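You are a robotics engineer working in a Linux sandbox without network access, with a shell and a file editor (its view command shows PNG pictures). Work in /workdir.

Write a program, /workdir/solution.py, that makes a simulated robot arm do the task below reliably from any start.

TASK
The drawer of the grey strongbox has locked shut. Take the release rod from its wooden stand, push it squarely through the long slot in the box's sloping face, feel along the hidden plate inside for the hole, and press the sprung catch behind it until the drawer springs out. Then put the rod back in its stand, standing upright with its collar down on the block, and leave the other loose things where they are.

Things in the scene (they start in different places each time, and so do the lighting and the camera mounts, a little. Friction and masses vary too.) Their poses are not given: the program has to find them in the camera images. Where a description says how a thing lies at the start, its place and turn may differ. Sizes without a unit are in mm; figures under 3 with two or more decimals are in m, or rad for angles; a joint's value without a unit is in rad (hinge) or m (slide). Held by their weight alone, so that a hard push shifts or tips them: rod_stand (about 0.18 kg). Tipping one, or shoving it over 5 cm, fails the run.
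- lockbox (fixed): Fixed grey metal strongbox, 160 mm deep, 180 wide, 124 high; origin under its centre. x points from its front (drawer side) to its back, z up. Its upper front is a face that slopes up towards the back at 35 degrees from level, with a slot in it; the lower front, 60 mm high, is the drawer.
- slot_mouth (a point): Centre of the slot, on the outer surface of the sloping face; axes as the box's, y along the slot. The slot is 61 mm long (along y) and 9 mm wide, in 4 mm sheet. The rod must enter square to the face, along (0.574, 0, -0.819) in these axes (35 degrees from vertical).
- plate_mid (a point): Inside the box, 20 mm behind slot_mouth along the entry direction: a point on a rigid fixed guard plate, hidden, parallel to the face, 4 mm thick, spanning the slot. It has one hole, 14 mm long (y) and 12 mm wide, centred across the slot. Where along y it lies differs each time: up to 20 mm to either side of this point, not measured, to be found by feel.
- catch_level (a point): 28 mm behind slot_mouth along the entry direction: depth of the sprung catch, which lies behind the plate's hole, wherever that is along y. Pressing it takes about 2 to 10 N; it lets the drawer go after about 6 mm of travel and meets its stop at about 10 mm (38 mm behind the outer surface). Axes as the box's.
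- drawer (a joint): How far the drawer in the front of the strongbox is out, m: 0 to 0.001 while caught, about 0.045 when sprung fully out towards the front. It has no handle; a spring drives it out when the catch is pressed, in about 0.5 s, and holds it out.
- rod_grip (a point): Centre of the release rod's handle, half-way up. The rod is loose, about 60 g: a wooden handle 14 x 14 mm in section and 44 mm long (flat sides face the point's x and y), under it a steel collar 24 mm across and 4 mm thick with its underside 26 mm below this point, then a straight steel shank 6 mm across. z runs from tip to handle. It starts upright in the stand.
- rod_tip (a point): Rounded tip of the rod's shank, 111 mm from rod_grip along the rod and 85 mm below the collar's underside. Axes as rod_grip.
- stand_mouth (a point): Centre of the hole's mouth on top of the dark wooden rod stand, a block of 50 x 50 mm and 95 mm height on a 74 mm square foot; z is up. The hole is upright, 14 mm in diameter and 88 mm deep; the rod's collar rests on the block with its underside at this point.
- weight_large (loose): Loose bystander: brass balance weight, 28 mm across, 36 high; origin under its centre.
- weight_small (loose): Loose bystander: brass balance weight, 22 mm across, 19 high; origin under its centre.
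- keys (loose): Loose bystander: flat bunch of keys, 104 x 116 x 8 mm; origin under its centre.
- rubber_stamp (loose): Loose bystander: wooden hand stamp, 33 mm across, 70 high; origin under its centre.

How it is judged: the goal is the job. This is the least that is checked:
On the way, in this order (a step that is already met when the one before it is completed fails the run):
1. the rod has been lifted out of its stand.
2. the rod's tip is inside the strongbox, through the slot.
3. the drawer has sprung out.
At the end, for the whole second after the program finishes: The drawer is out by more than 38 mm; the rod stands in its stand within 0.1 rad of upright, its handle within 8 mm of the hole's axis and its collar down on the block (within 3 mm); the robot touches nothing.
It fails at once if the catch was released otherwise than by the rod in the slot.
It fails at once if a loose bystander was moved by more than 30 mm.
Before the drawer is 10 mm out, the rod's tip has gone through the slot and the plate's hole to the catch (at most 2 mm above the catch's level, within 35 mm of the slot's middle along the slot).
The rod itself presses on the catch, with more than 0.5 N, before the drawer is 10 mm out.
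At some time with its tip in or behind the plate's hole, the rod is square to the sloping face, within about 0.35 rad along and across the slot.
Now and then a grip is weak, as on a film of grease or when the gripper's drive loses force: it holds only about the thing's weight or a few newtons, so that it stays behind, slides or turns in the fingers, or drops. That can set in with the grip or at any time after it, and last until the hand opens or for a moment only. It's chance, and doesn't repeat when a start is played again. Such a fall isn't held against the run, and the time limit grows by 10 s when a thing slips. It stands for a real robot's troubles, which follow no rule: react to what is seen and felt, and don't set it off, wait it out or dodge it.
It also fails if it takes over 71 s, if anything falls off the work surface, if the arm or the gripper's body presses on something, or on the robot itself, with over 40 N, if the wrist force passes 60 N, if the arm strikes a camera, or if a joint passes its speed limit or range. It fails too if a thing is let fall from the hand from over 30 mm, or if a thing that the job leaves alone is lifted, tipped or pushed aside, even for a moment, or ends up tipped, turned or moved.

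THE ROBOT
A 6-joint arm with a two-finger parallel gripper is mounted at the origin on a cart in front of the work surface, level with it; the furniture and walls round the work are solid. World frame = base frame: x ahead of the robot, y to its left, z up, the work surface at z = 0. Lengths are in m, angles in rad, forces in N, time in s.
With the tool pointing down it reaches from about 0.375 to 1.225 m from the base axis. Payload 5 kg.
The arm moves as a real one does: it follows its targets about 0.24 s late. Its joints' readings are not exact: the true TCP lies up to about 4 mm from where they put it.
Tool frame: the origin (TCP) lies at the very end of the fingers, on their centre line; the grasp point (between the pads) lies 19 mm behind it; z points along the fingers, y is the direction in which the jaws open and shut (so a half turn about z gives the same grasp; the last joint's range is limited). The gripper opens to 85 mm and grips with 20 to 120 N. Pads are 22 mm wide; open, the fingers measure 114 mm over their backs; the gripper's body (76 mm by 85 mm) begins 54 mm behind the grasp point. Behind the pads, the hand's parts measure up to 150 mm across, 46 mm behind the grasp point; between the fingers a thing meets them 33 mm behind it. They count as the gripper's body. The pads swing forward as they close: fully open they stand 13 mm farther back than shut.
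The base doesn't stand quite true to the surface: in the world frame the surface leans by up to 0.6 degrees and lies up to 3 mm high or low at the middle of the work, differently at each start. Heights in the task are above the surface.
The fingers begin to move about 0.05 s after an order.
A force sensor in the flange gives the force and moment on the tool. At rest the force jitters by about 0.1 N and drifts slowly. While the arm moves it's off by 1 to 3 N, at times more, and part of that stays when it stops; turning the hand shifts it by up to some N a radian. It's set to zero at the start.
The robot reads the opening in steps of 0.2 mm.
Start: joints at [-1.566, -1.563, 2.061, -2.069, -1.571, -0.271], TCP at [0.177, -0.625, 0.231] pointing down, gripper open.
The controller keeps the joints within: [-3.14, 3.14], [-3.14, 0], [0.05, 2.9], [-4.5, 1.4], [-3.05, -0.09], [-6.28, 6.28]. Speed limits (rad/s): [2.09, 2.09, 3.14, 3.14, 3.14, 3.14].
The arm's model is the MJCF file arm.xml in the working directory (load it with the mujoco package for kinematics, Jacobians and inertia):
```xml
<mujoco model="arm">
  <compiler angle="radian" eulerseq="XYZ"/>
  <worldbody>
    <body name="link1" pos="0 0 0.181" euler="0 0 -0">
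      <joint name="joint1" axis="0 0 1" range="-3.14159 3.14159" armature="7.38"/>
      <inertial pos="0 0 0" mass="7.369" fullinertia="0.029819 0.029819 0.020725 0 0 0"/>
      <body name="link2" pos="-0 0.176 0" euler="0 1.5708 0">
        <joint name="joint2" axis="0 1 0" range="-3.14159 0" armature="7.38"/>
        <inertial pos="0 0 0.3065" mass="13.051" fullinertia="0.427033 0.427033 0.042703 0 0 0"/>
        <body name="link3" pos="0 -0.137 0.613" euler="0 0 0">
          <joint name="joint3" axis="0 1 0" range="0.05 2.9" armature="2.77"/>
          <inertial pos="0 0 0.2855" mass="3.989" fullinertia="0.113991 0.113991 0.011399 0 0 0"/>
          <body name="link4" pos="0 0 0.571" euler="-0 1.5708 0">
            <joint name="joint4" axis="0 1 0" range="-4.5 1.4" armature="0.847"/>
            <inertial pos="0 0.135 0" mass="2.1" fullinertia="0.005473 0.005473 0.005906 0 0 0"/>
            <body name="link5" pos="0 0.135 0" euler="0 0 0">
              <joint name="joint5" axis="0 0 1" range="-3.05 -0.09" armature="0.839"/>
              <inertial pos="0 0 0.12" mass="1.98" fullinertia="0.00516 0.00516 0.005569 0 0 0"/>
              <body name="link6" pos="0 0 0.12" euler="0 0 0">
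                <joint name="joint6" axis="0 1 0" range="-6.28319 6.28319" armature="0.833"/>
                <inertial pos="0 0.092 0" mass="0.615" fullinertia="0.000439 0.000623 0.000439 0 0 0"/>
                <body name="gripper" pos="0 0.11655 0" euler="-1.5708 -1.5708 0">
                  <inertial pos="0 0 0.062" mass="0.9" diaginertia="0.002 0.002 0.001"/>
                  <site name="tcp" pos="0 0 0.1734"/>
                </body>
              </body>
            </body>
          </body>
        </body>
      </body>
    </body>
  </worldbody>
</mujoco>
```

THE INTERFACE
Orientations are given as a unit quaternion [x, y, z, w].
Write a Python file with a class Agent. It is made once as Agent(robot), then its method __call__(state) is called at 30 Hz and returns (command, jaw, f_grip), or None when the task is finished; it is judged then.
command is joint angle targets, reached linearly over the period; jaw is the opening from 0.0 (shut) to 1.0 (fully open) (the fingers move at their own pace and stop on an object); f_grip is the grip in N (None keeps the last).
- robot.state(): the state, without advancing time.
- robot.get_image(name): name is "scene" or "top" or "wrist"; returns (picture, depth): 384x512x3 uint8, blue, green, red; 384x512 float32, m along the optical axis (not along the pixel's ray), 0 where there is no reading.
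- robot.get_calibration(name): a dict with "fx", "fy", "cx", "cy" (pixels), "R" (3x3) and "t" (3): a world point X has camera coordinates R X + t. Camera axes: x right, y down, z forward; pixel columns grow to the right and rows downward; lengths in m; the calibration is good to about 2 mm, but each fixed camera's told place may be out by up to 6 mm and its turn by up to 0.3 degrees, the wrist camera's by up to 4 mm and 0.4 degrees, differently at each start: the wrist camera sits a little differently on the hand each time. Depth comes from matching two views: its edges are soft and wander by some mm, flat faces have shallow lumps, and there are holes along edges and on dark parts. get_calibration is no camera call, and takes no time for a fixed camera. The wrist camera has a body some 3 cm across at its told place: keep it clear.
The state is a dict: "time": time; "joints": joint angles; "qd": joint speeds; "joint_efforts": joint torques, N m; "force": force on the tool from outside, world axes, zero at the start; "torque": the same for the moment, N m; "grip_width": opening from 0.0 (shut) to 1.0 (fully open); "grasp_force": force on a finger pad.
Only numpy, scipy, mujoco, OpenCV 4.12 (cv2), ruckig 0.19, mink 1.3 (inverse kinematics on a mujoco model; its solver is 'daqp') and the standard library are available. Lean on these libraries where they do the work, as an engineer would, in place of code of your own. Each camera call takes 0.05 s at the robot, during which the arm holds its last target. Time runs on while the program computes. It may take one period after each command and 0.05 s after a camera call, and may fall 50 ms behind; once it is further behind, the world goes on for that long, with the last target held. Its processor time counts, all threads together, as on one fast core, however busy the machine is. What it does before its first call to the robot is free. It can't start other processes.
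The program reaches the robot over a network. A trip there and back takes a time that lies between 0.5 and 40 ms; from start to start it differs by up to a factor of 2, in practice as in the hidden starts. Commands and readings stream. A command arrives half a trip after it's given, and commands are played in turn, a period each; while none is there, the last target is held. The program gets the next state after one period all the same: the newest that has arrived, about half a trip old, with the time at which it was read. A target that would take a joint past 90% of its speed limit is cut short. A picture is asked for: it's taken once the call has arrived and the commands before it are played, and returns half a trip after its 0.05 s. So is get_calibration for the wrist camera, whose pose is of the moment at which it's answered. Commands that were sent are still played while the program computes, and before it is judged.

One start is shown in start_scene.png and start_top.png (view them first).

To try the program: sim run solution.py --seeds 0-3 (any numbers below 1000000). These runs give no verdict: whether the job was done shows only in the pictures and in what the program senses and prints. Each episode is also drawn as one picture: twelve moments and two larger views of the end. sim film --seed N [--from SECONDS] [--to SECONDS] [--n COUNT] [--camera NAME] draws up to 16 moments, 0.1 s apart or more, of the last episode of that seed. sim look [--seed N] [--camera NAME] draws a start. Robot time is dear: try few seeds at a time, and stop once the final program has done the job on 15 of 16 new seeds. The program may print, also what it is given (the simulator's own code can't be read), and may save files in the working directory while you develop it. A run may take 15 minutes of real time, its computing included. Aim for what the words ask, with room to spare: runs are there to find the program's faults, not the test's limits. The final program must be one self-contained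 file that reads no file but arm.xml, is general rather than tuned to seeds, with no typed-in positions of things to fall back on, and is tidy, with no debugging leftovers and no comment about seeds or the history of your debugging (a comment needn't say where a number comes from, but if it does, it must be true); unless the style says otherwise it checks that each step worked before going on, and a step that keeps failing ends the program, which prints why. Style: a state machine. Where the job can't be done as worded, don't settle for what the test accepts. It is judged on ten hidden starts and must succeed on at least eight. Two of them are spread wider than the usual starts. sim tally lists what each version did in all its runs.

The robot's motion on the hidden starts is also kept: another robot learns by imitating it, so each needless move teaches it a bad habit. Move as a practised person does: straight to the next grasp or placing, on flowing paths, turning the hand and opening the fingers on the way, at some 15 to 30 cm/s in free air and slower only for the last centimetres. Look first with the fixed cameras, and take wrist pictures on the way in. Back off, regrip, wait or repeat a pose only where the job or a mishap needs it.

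View /workdir/start_scene.png

View /workdir/start_top.png

```bash
cd /workdir; ls -la; sim --help; sim run --help; sim look --help; sim film --help; nproc; which python python3; python3 -c "import matplotlib"
```

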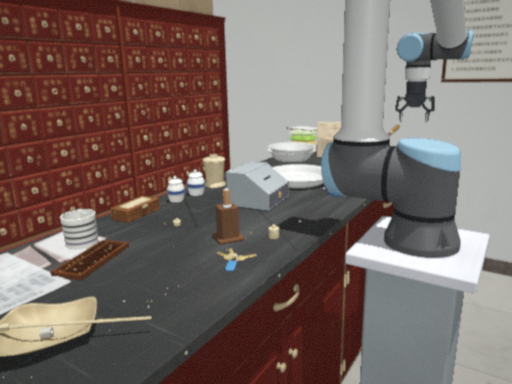

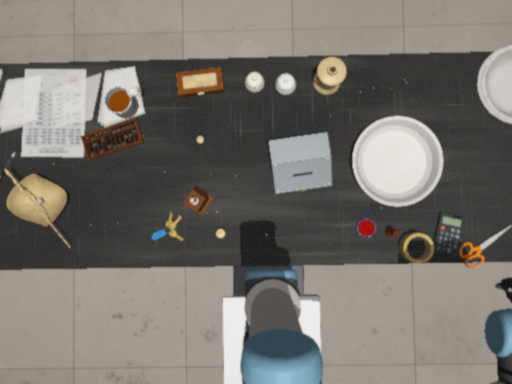

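```text
total 604
drwxr-xr-x  3 agent agent   4096 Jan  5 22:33 .
drwxr-xr-x 23 root  root    4096 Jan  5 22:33 ..
-rw-r--r--  1 agent agent   1916 Jan  1  1970 arm.xml
drwxr-xr-x  2 agent agent   4096 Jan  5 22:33 pics
-rw-r--r--  1 agent agent 307923 Jan  1  1970 start_scene.png
-rw-r--r--  1 agent agent 287323 Jan  1  1970 start_top.png
usage: sim [-h] {run,look,film,tally} ...

positional arguments:
  {run,look,film,tally}

options:
  -h, --help            show this help message and exit
usage: sim run [-h] [--seeds SEEDS] [--film] program

positional arguments:
  program

options:
  -h, --help     show this help message and exit
  --seeds SEEDS
  --film
usage: sim look [-h] [--seed SEED] [--camera CAMERA]

options:
  -h, --help       show this help message and exit
  --seed SEED
  --camera CAMERA
usage: sim film [-h] [--seed SEED] [--from START] [--to STOP] [--n N]
                [--camera CAMERA]

options:
  -h, --help       show this help message and exit
  --seed SEED
  --from START
  --to STOP
  --n N
  --camera CAMERA
4
/bin/python
/bin/python3
Traceback (most recent call last):
  File "<string>", line 1, in <module>
    import matplotlib
ModuleNotFoundError: No module named 'matplotlib'
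```

```bash
cd /workdir; mkdir -p data; cat > grab.py <<'E'
import numpy as np, pickle, os, time
class Agent:
    def __init__(s, robot):
        s.r=robot
    def __call__(s, st):
        d={'st':st}
        for n in ('top','scene','wrist'):
            d[n]=(*s.r.get_image(n), s.r.get_calibration(n))
        d['top2']=s.r.get_image('top')
        k='%.5f'%abs(d['top'][2]['t'][0])
        pickle.dump(d,open('data/g_%s.pkl'%k,'wb'))
        print(k)
        for n in ('top','scene','wrist'):
            c=d[n][2]; print(n,c['fx'],np.round(-np.array(c['R']).T@c['t'],3))
        return None
E
time sim run grab.py --seeds 0-11; ls data pics
```

```text
seed 0: ran (1.67 s)
  peaks (forces smoothed over 0.04 s; joint_speed as a share of its limit): {'wrist_N': 0.04, 'joint_speed': 0.0}
  printed:
    0.04864
    top 432.1961316971415 [0.455 0.044 1.413]
    scene 407.13795692770543 [-0.169  1.073  0.458]
    wrist 380.6839209637463 [ 0.219 -0.699  0.373]
seed 1: ran (1.6 s)
  peaks (forces smoothed over 0.04 s; joint_speed as a share of its limit): {'wrist_N': 0.03, 'joint_speed': 0.0}
  printed:
    0.04141
    top 432.1961316971415 [0.466 0.042 1.406]
    scene 407.13795692770543 [-0.149  1.095  0.457]
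    wrist 380.6839209637463 [ 0.219 -0.699  0.373]
seed 2: ran (1.62 s)
  peaks (forces smoothed over 0.04 s; joint_speed as a share of its limit): {'wrist_N': 0.04, 'joint_speed': 0.0}
  printed:
    0.05275
    top 432.1961316971415 [0.438 0.024 1.434]
    scene 407.13795692770543 [-0.175  1.072  0.463]
    wrist 380.6839209637463 [ 0.219 -0.699  0.373]
seed 3: ran (1.6 s)
  peaks (forces smoothed over 0.04 s; joint_speed as a share of its limit): {'wrist_N': 0.03, 'joint_speed': 0.0}
  printed:
    0.04306
    top 432.1961316971415 [0.441 0.029 1.427]
    scene 407.13795692770543 [-0.169  1.086  0.456]
    wrist 380.6839209637463 [ 0.219 -0.699  0.373]
seed 4: ran (1.66 s)
  peaks (forces smoothed over 0.04 s; joint_speed as a share of its limit): {'wrist_N': 0.03, 'joint_speed': 0.0}
  printed:
    0.04485
    top 432.1961316971415 [0.465 0.042 1.406]
    scene 407.13795692770543 [-0.155  1.099  0.479]
    wrist 380.6839209637463 [ 0.219 -0.699  0.373]
seed 5: ran (1.64 s)
  peaks (forces smoothed over 0.04 s; joint_speed as a share of its limit): {'wrist_N': 0.03, 'joint_speed': 0.0}
  printed:
    0.04430
    top 432.1961316971415 [0.431 0.027 1.432]
    scene 407.13795692770543 [-0.162  1.1    0.459]
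    wrist 380.6839209637463 [ 0.219 -0.699  0.373]
seed 6: ran (1.67 s)
  peaks (forces smoothed over 0.04 s; joint_speed as a share of its limit): {'wrist_N': 0.03, 'joint_speed': 0.0}
  printed:
    0.01537
    top 432.1961316971415 [0.449 0.018 1.436]
    scene 407.13795692770543 [-0.148  1.103  0.483]
    wrist 380.6839209637463 [ 0.219 -0.699  0.373]
seed 7: ran (1.62 s)
  peaks (forces smoothed over 0.04 s; joint_speed as a share of its limit): {'wrist_N': 0.04, 'joint_speed': 0.0}
  printed:
    0.01961
    top 432.1961316971415 [0.449 0.039 1.404]
    scene 407.13795692770543 [-0.185  1.079  0.453]
    wrist 380.6839209637463 [ 0.219 -0.699  0.373]
seed 8: ran (1.64 s)
  peaks (forces smoothed over 0.04 s; joint_speed as a share of its limit): {'wrist_N': 0.03, 'joint_speed': 0.0}
  printed:
    0.04040
    top 432.1961316971415 [0.435 0.047 1.424]
    scene 407.13795692770543 [-0.183  1.096  0.471]
    wrist 380.6839209637463 [ 0.219 -0.699  0.373]
seed 9: ran (1.66 s)
  peaks (forces smoothed over 0.04 s; joint_speed as a share of its limit): {'wrist_N': 0.03, 'joint_speed': 0.0}
  printed:
    0.04908
    top 432.1961316971415 [0.438 0.04  1.429]
    scene 407.13795692770543 [-0.17  1.11  0.45]
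    wrist 380.6839209637463 [ 0.219 -0.699  0.373]
seed 10: ran (1.61 s)
  peaks (forces smoothed over 0.04 s; joint_speed as a share of its limit): {'wrist_N': 0.03, 'joint_speed': 0.0}
  printed:
    0.03059
    top 432.1961316971415 [0.453 0.03  1.438]
    scene 407.13795692770543 [-0.179  1.095  0.458]
    wrist 380.6839209637463 [ 0.219 -0.699  0.373]
seed 11: ran (1.59 s)
  peaks (forces smoothed over 0.04 s; joint_speed as a share of its limit): {'wrist_N': 0.03, 'joint_speed': 0.0}
  printed:
    0.03409
    top 432.1961316971415 [0.426 0.043 1.401]
    scene 407.13795692770543 [-0.184  1.101  0.461]
    wrist 380.6839209637463 [ 0.219 -0.699  0.373]
12 run
data:
g_0.01537.pkl
g_0.01961.pkl
g_0.03059.pkl
g_0.03409.pkl
g_0.04040.pkl
g_0.04141.pkl
g_0.04306.pkl
g_0.04430.pkl
g_0.04485.pkl
g_0.04864.pkl
g_0.04908.pkl
g_0.05275.pkl

pics:

real	0m21.640s
user	0m0.026s
sys	0m0.005s
```

```bash
cd /workdir; i=0; for k in 04864 04141 05275 04306 04485 04430 01537 01961 04040 04908 03059 03409; do mv data/g_0.$k.pkl data/s$i.pkl; i=$((i+1)); done
cat > v.py <<'E'
import pickle,numpy as np,cv2
D=[pickle.load(open(f'data/s{i}.pkl','rb')) for i in range(12)]
def grid(l,n): return np.vstack([np.hstack(l[i:i+n]) for i in range(0,len(l),n)])
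def cloud(d,c):
    v,u=np.mgrid[:384,:512]
    P=np.stack([(u-c['cx'])/c['fx']*d,(v-c['cy'])/c['fy']*d,d],-1)
    return (P-c['t'])@np.array(c['R'])
if __name__=='__main__':
    cv2.imwrite('a.png',grid([d['top'][0][30:300] for d in D],3))
    cv2.imwrite('b.png',grid([d['scene'][0][100:330] for d in D],3))
    l=[]
    for d in D[:3]:
        P=cloud(d['top'][1],d['top'][2])
        h=cv2.applyColorMap(np.clip((P[...,2]+.01)/.16*255,0,255).astype('u1'),cv2.COLORMAP_TURBO);h[d['top'][1]==0]=0
        l+=[cv2.resize(x[100:260,130:380],None,fx=3,fy=3,interpolation=0) for x in (d['top'][0],h)]
    cv2.imwrite('c.png',grid(l,2))
    print(D[0]['st'],D[0]['wrist'][2],D[1]['wrist'][2])
    cv2.imwrite('d.png',D[0]['wrist'][0])
E
python v.py
```

View /workdir/a.png

View /workdir/b.png

View /workdir/c.png

View /workdir/d.png

```text
{'time': 0.0, 'joints': array([-1.56600753, -1.56330402,  2.06121424, -2.06879717, -1.57079936,
       -0.27101972]), 'qd': array([ 3.39356738e-04, -2.32053649e-04, -1.17041856e-03, -5.02285062e-04,
       -1.02472563e-03,  1.64222595e-05]), 'joint_efforts': array([-1.18305055e-01, -4.13741402e+01, -4.15242276e+01, -4.18712688e+00,
       -6.27837429e-03,  2.63738464e-02]), 'force': array([0., 0., 0.]), 'torque': array([-4.02279082e-05, -5.66019520e-04,  3.42391094e-04]), 'grasp_force': 0.0, 'grip_width': 0.9994379391100702} {'fx': 380.6839209637463, 'fy': 380.6839209637463, 'cx': 257.86928059090326, 'cy': 191.71821675778548, 'R': array([[-9.62094584e-01, -2.72714956e-01,  7.51139569e-04],
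       [-2.58588376e-01,  9.13126354e-01,  3.15170293e-01],
       [-8.66375378e-02,  3.03029396e-01, -9.49034837e-01]]), 't': array([0.0199757 , 0.57718117, 0.58465401])} {'fx': 380.6839209637463, 'fy': 380.6839209637463, 'cx': 257.86928059090326, 'cy': 191.71821675778548, 'R': array([[-9.62094556e-01, -2.72715054e-01,  7.50965667e-04],
       [-2.58588522e-01,  9.13126313e-01,  3.15170292e-01],
       [-8.66374098e-02,  3.03029432e-01, -9.49034838e-01]]), 't': array([0.01997965, 0.57718099, 0.58465627])}
```

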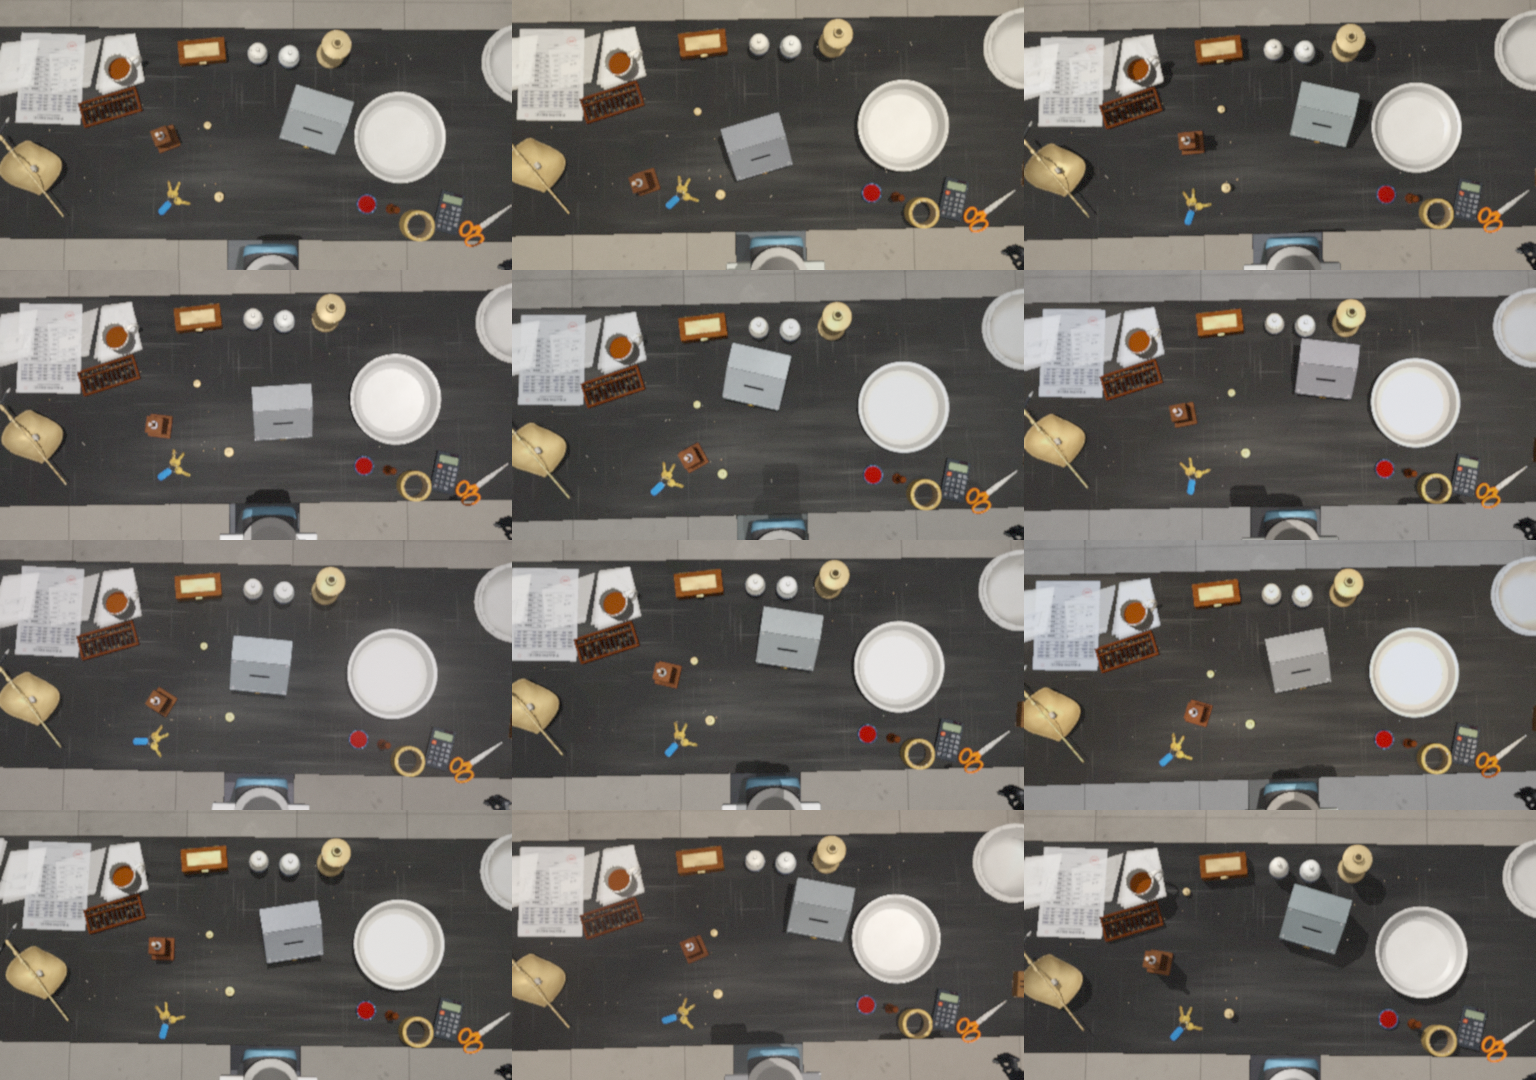

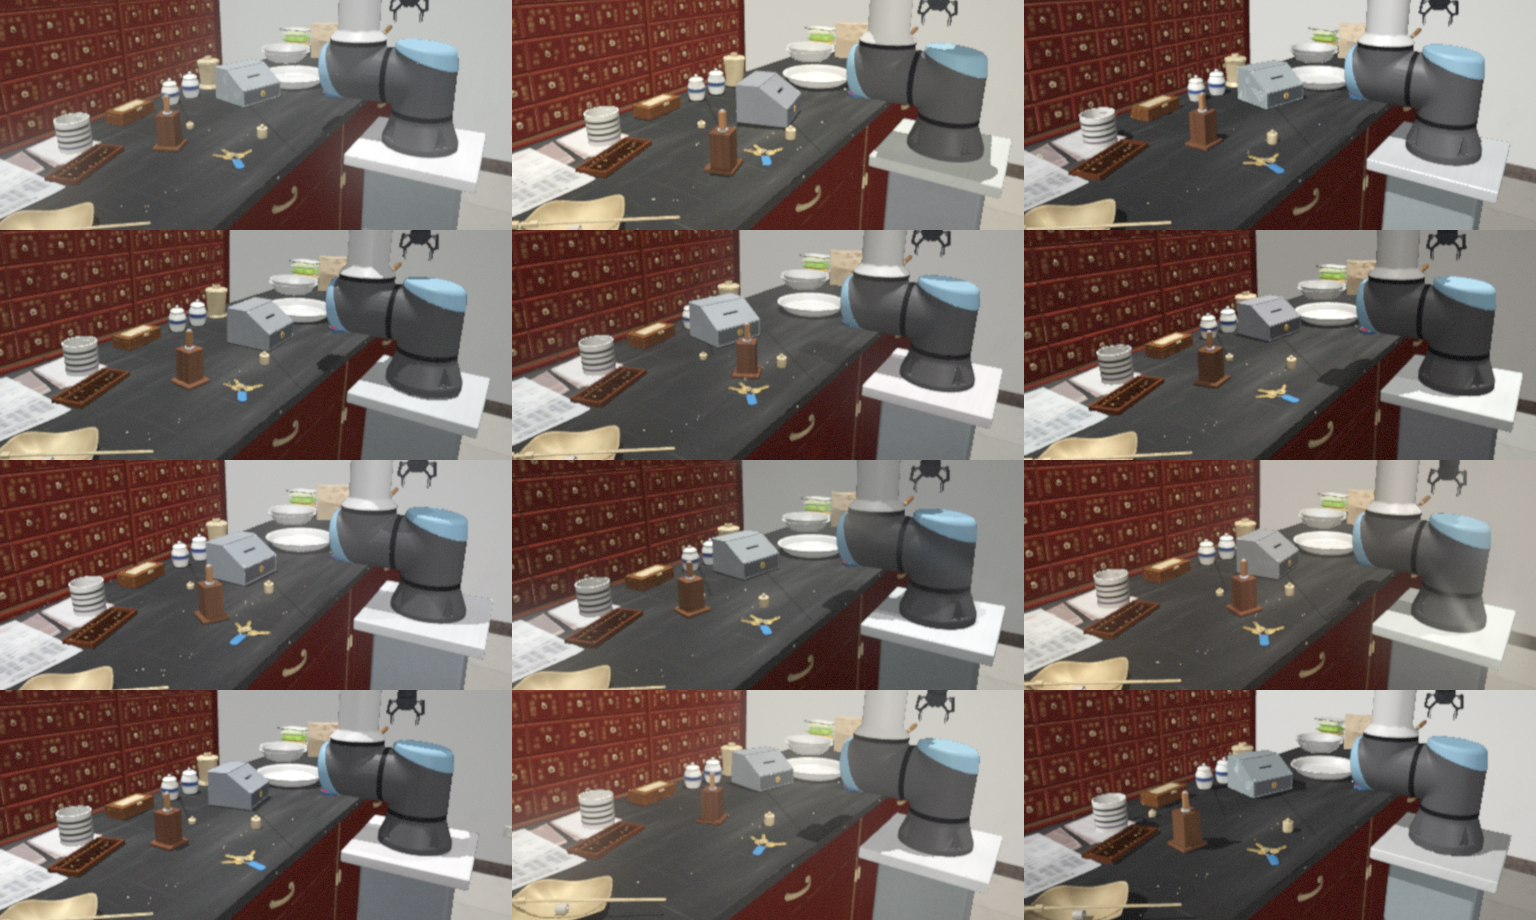

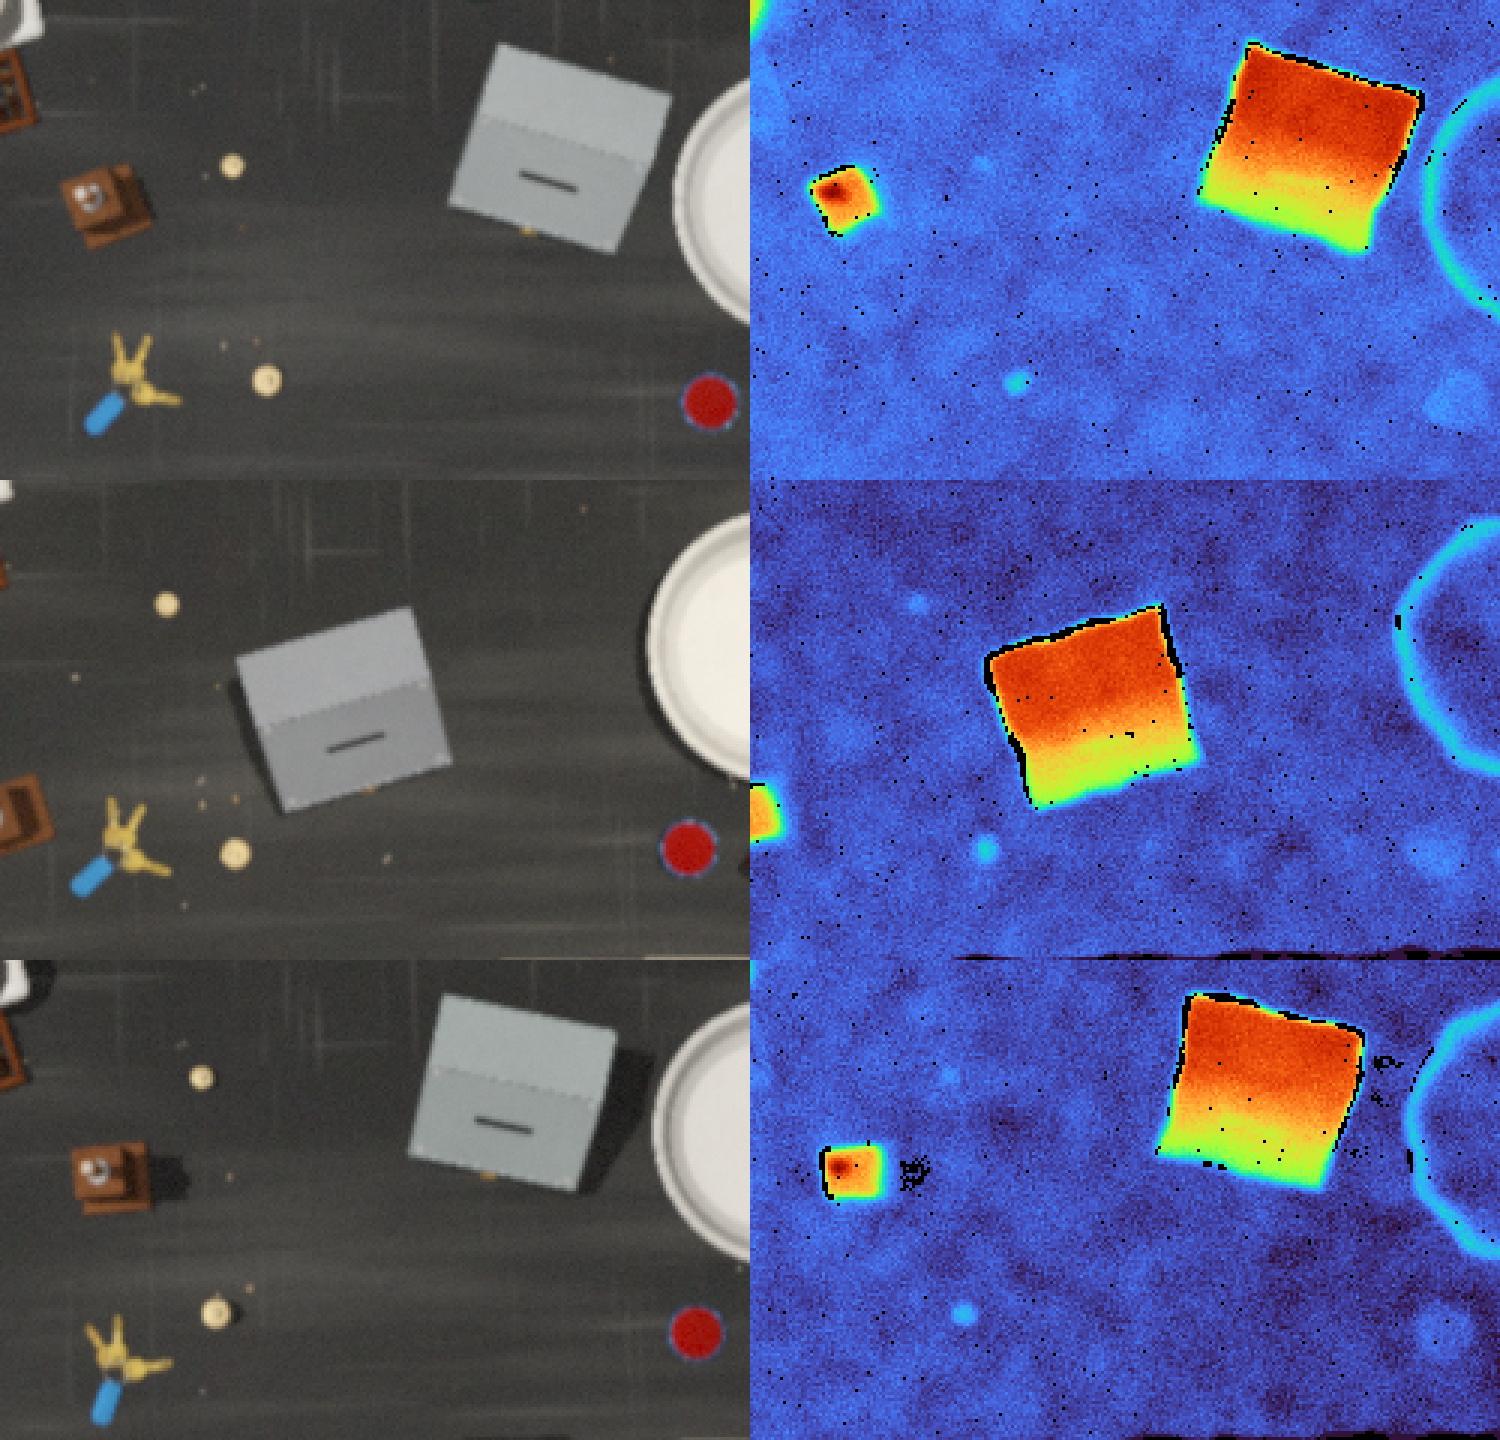

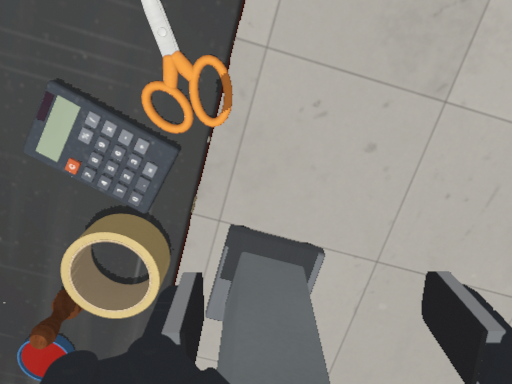

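```bash
cd /workdir; cat > coarse.py <<'E'
import cv2, numpy as np
from v import *
import time
CELL=0.004
def height_map(img,depth,c):
    P=cloud(depth,c); ok=depth>0
    pts=P[ok]; col=img[ok]
    t=pts[np.abs(pts[:,2])<0.03][::7]
    for tol in (0.015,0.008,0.006):
        A=np.c_[t[:,:2],np.ones(len(t))]; pl=np.linalg.lstsq(A,t[:,2],rcond=None)[0]
        t=t[np.abs(A@pl-t[:,2])<tol]
    h=pts[:,2]-pts[:,:2]@pl[:2]-pl[2]
    lo=np.percentile(t[:,:2],0.2,axis=0)-.04;hi=np.percentile(t[:,:2],99.8,axis=0)+.04
    ij=np.round((pts[:,:2]-lo)/CELL).astype(int); n=np.round((hi-lo)/CELL).astype(int)
    k=(ij>=0).all(1)&(ij<n).all(1)
    H=np.full(n,-1,np.float32); o=np.argsort(h[k]); H[ij[k][o,0],ij[k][o,1]]=np.clip(h[k][o],0,.2)
    C=np.zeros((*n,3),np.uint8);C[ij[k][o,0],ij[k][o,1]]=col[k][o]
    H=np.where(H<0,cv2.medianBlur(H,3),H).clip(0)
    return H,C,lo,pl,hi
for i,d in enumerate(D):
    t0=time.time()
    H,C,lo,pl,hi=height_map(*d['top'])
    g=np.mgrid[-33:34,-33:34]*CELL
    best=[]
    for yaw in np.radians(np.arange(-90,91,6)):
        x=np.cos(yaw)*g[0]+np.sin(yaw)*g[1];y=-np.sin(yaw)*g[0]+np.cos(yaw)*g[1]
        T=(np.minimum(.06+(x+.08)*.7,.124)*((abs(x)<.08)&(abs(y)<.09))).astype('f4')
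        r=cv2.matchTemplate(H,T,cv2.TM_SQDIFF);j=np.unravel_index(r.argmin(),r.shape)
        best.append((r.min(),np.degrees(yaw),*(lo+(np.array(j)+33)*CELL)))
    g=np.mgrid[-12:13,-12:13]*CELL
    T=(.095*(np.hypot(*g)<.028)).astype('f4')
    Cf=C.astype('f4');brown=(Cf[...,2]>1.25*Cf[...,1])&(Cf[...,2]>1.5*Cf[...,0])
    r=cv2.matchTemplate(H,T,cv2.TM_SQDIFF); b=cv2.blur(brown.astype('f4'),(11,11))[12:-12,12:-12]
    r[b<.25]=9
    j=np.unravel_index(r.argmin(),r.shape);m=r.min();r[max(0,j[0]-15):j[0]+15,j[1]-15:j[1]+15]=9
    print(i,np.round(min(best),3),np.round(lo+(np.array(j)+12)*CELL,3),np.round([m,r.min(),b[j]],2),np.round(pl,4),lo.round(2),hi.round(2),round(time.time()-t0,2))
import mujoco
m=mujoco.MjModel.from_xml_path('arm.xml');dd=mujoco.MjData(m)
for d in D[:3]:
    dd.qpos[:]=d['st']['joints'];mujoco.mj_kinematics(m,dd);R=dd.site_xmat[0].reshape(3,3);p=dd.site_xpos[0]
    c=d['wrist'][2];print(R.round(3),R.T@(-c['R'].T@c['t']-p),(R.T@c['R'].T).round(4),c['cx'],c['cy'])
E
python coarse.py
```

```text
0 [  1.178 -18.      0.635  -0.14 ] [0.583 0.336] [0.36 0.74 0.67] [0.0005 0.0065 0.0092] [-0.11 -0.82] [0.98 0.92] 0.17
1 [ 1.035 18.     0.521  0.06 ] [0.417 0.412] [0.43 0.79 0.69] [-0.008   0.0037  0.0076] [-0.15 -0.85] [0.97 0.89] 0.12
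2 [  1.263 -12.      0.632  -0.114] [0.564 0.318] [0.32 0.73 0.66] [ 0.0047  0.0094 -0.    ] [-0.14 -0.85] [0.98 0.92] 0.11
3 [ 1.326  0.     0.547 -0.054] [0.511 0.342] [0.4  0.8  0.67] [ 0.0093 -0.0003 -0.011 ] [-0.14 -0.85] [0.98 0.92] 0.11
4 [  1.311 -12.      0.682   0.054] [0.438 0.266] [0.29 0.74 0.68] [-0.0082 -0.0011  0.0004] [-0.1  -0.85] [0.98 0.89] 0.12
5 [ 1.514 -6.     0.69  -0.123] [0.562 0.337] [0.4  0.77 0.67] [-0.      0.0091 -0.0066] [-0.12 -0.86] [0.98 0.92] 0.11
6 [ 1.169 -6.     0.597  0.009] [0.477 0.329] [0.41 0.77 0.6 ] [-0.0042  0.0001  0.0061] [-0.13 -0.86] [0.98 0.92] 0.1
7 [  1.511 -12.      0.674  -0.057] [0.574 0.327] [0.28 0.77 0.6 ] [ 0.0108  0.0102 -0.0056] [-0.14 -0.88] [0.98 0.86] 0.1
8 [ 1.547 12.     0.626 -0.041] [0.47  0.287] [0.31 0.77 0.64] [-0.0036  0.0007  0.0021] [-0.12 -0.87] [0.98 0.89] 0.1
9 [ 1.445  6.     0.619 -0.064] [0.575 0.36 ] [0.44 0.77 0.64] [-0.0053 -0.0033 -0.0009] [-0.14 -0.83] [0.99 0.95] 0.1
10 [  1.469 -12.      0.677  -0.159] [0.569 0.249] [0.32 0.74 0.64] [-0.0056  0.0088  0.0045] [-0.14 -0.89] [0.98 0.89] 0.1
11 [  1.321 -18.      0.669  -0.071] [0.541 0.421] [0.3  0.75 0.64] [ 0.0027 -0.0027 -0.0024] [-0.1  -0.83] [0.97 0.91] 0.11
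[[ 0.272 -0.962 -0.   ]
 [-0.962 -0.272 -0.   ]
 [ 0.     0.    -1.   ]] [ 0.08202363 -0.02056727 -0.14158901] [[ 4.000e-04 -9.490e-01 -3.152e-01]
 [ 1.000e+00  2.000e-04  8.000e-04]
 [-7.000e-04 -3.152e-01  9.490e-01]] 257.86928059090326 191.71821675778548
[[ 0.272 -0.962 -0.   ]
 [-0.962 -0.272 -0.   ]
 [ 0.     0.    -1.   ]] [ 0.08201575 -0.02056848 -0.14158643] [[ 4.000e-04 -9.490e-01 -3.153e-01]
 [ 1.000e+00  2.000e-04  8.000e-04]
 [-7.000e-04 -3.153e-01  9.490e-01]] 257.86928059090326 191.71821675778548
[[ 0.272 -0.962 -0.   ]
 [-0.962 -0.272 -0.   ]
 [ 0.     0.    -1.   ]] [ 0.08201557 -0.02056834 -0.14159414] [[ 4.000e-04 -9.490e-01 -3.152e-01]
 [ 1.000e+00  2.000e-04  8.000e-04]
 [-7.000e-04 -3.152e-01  9.490e-01]] 257.86928059090326 191.71821675778548
```

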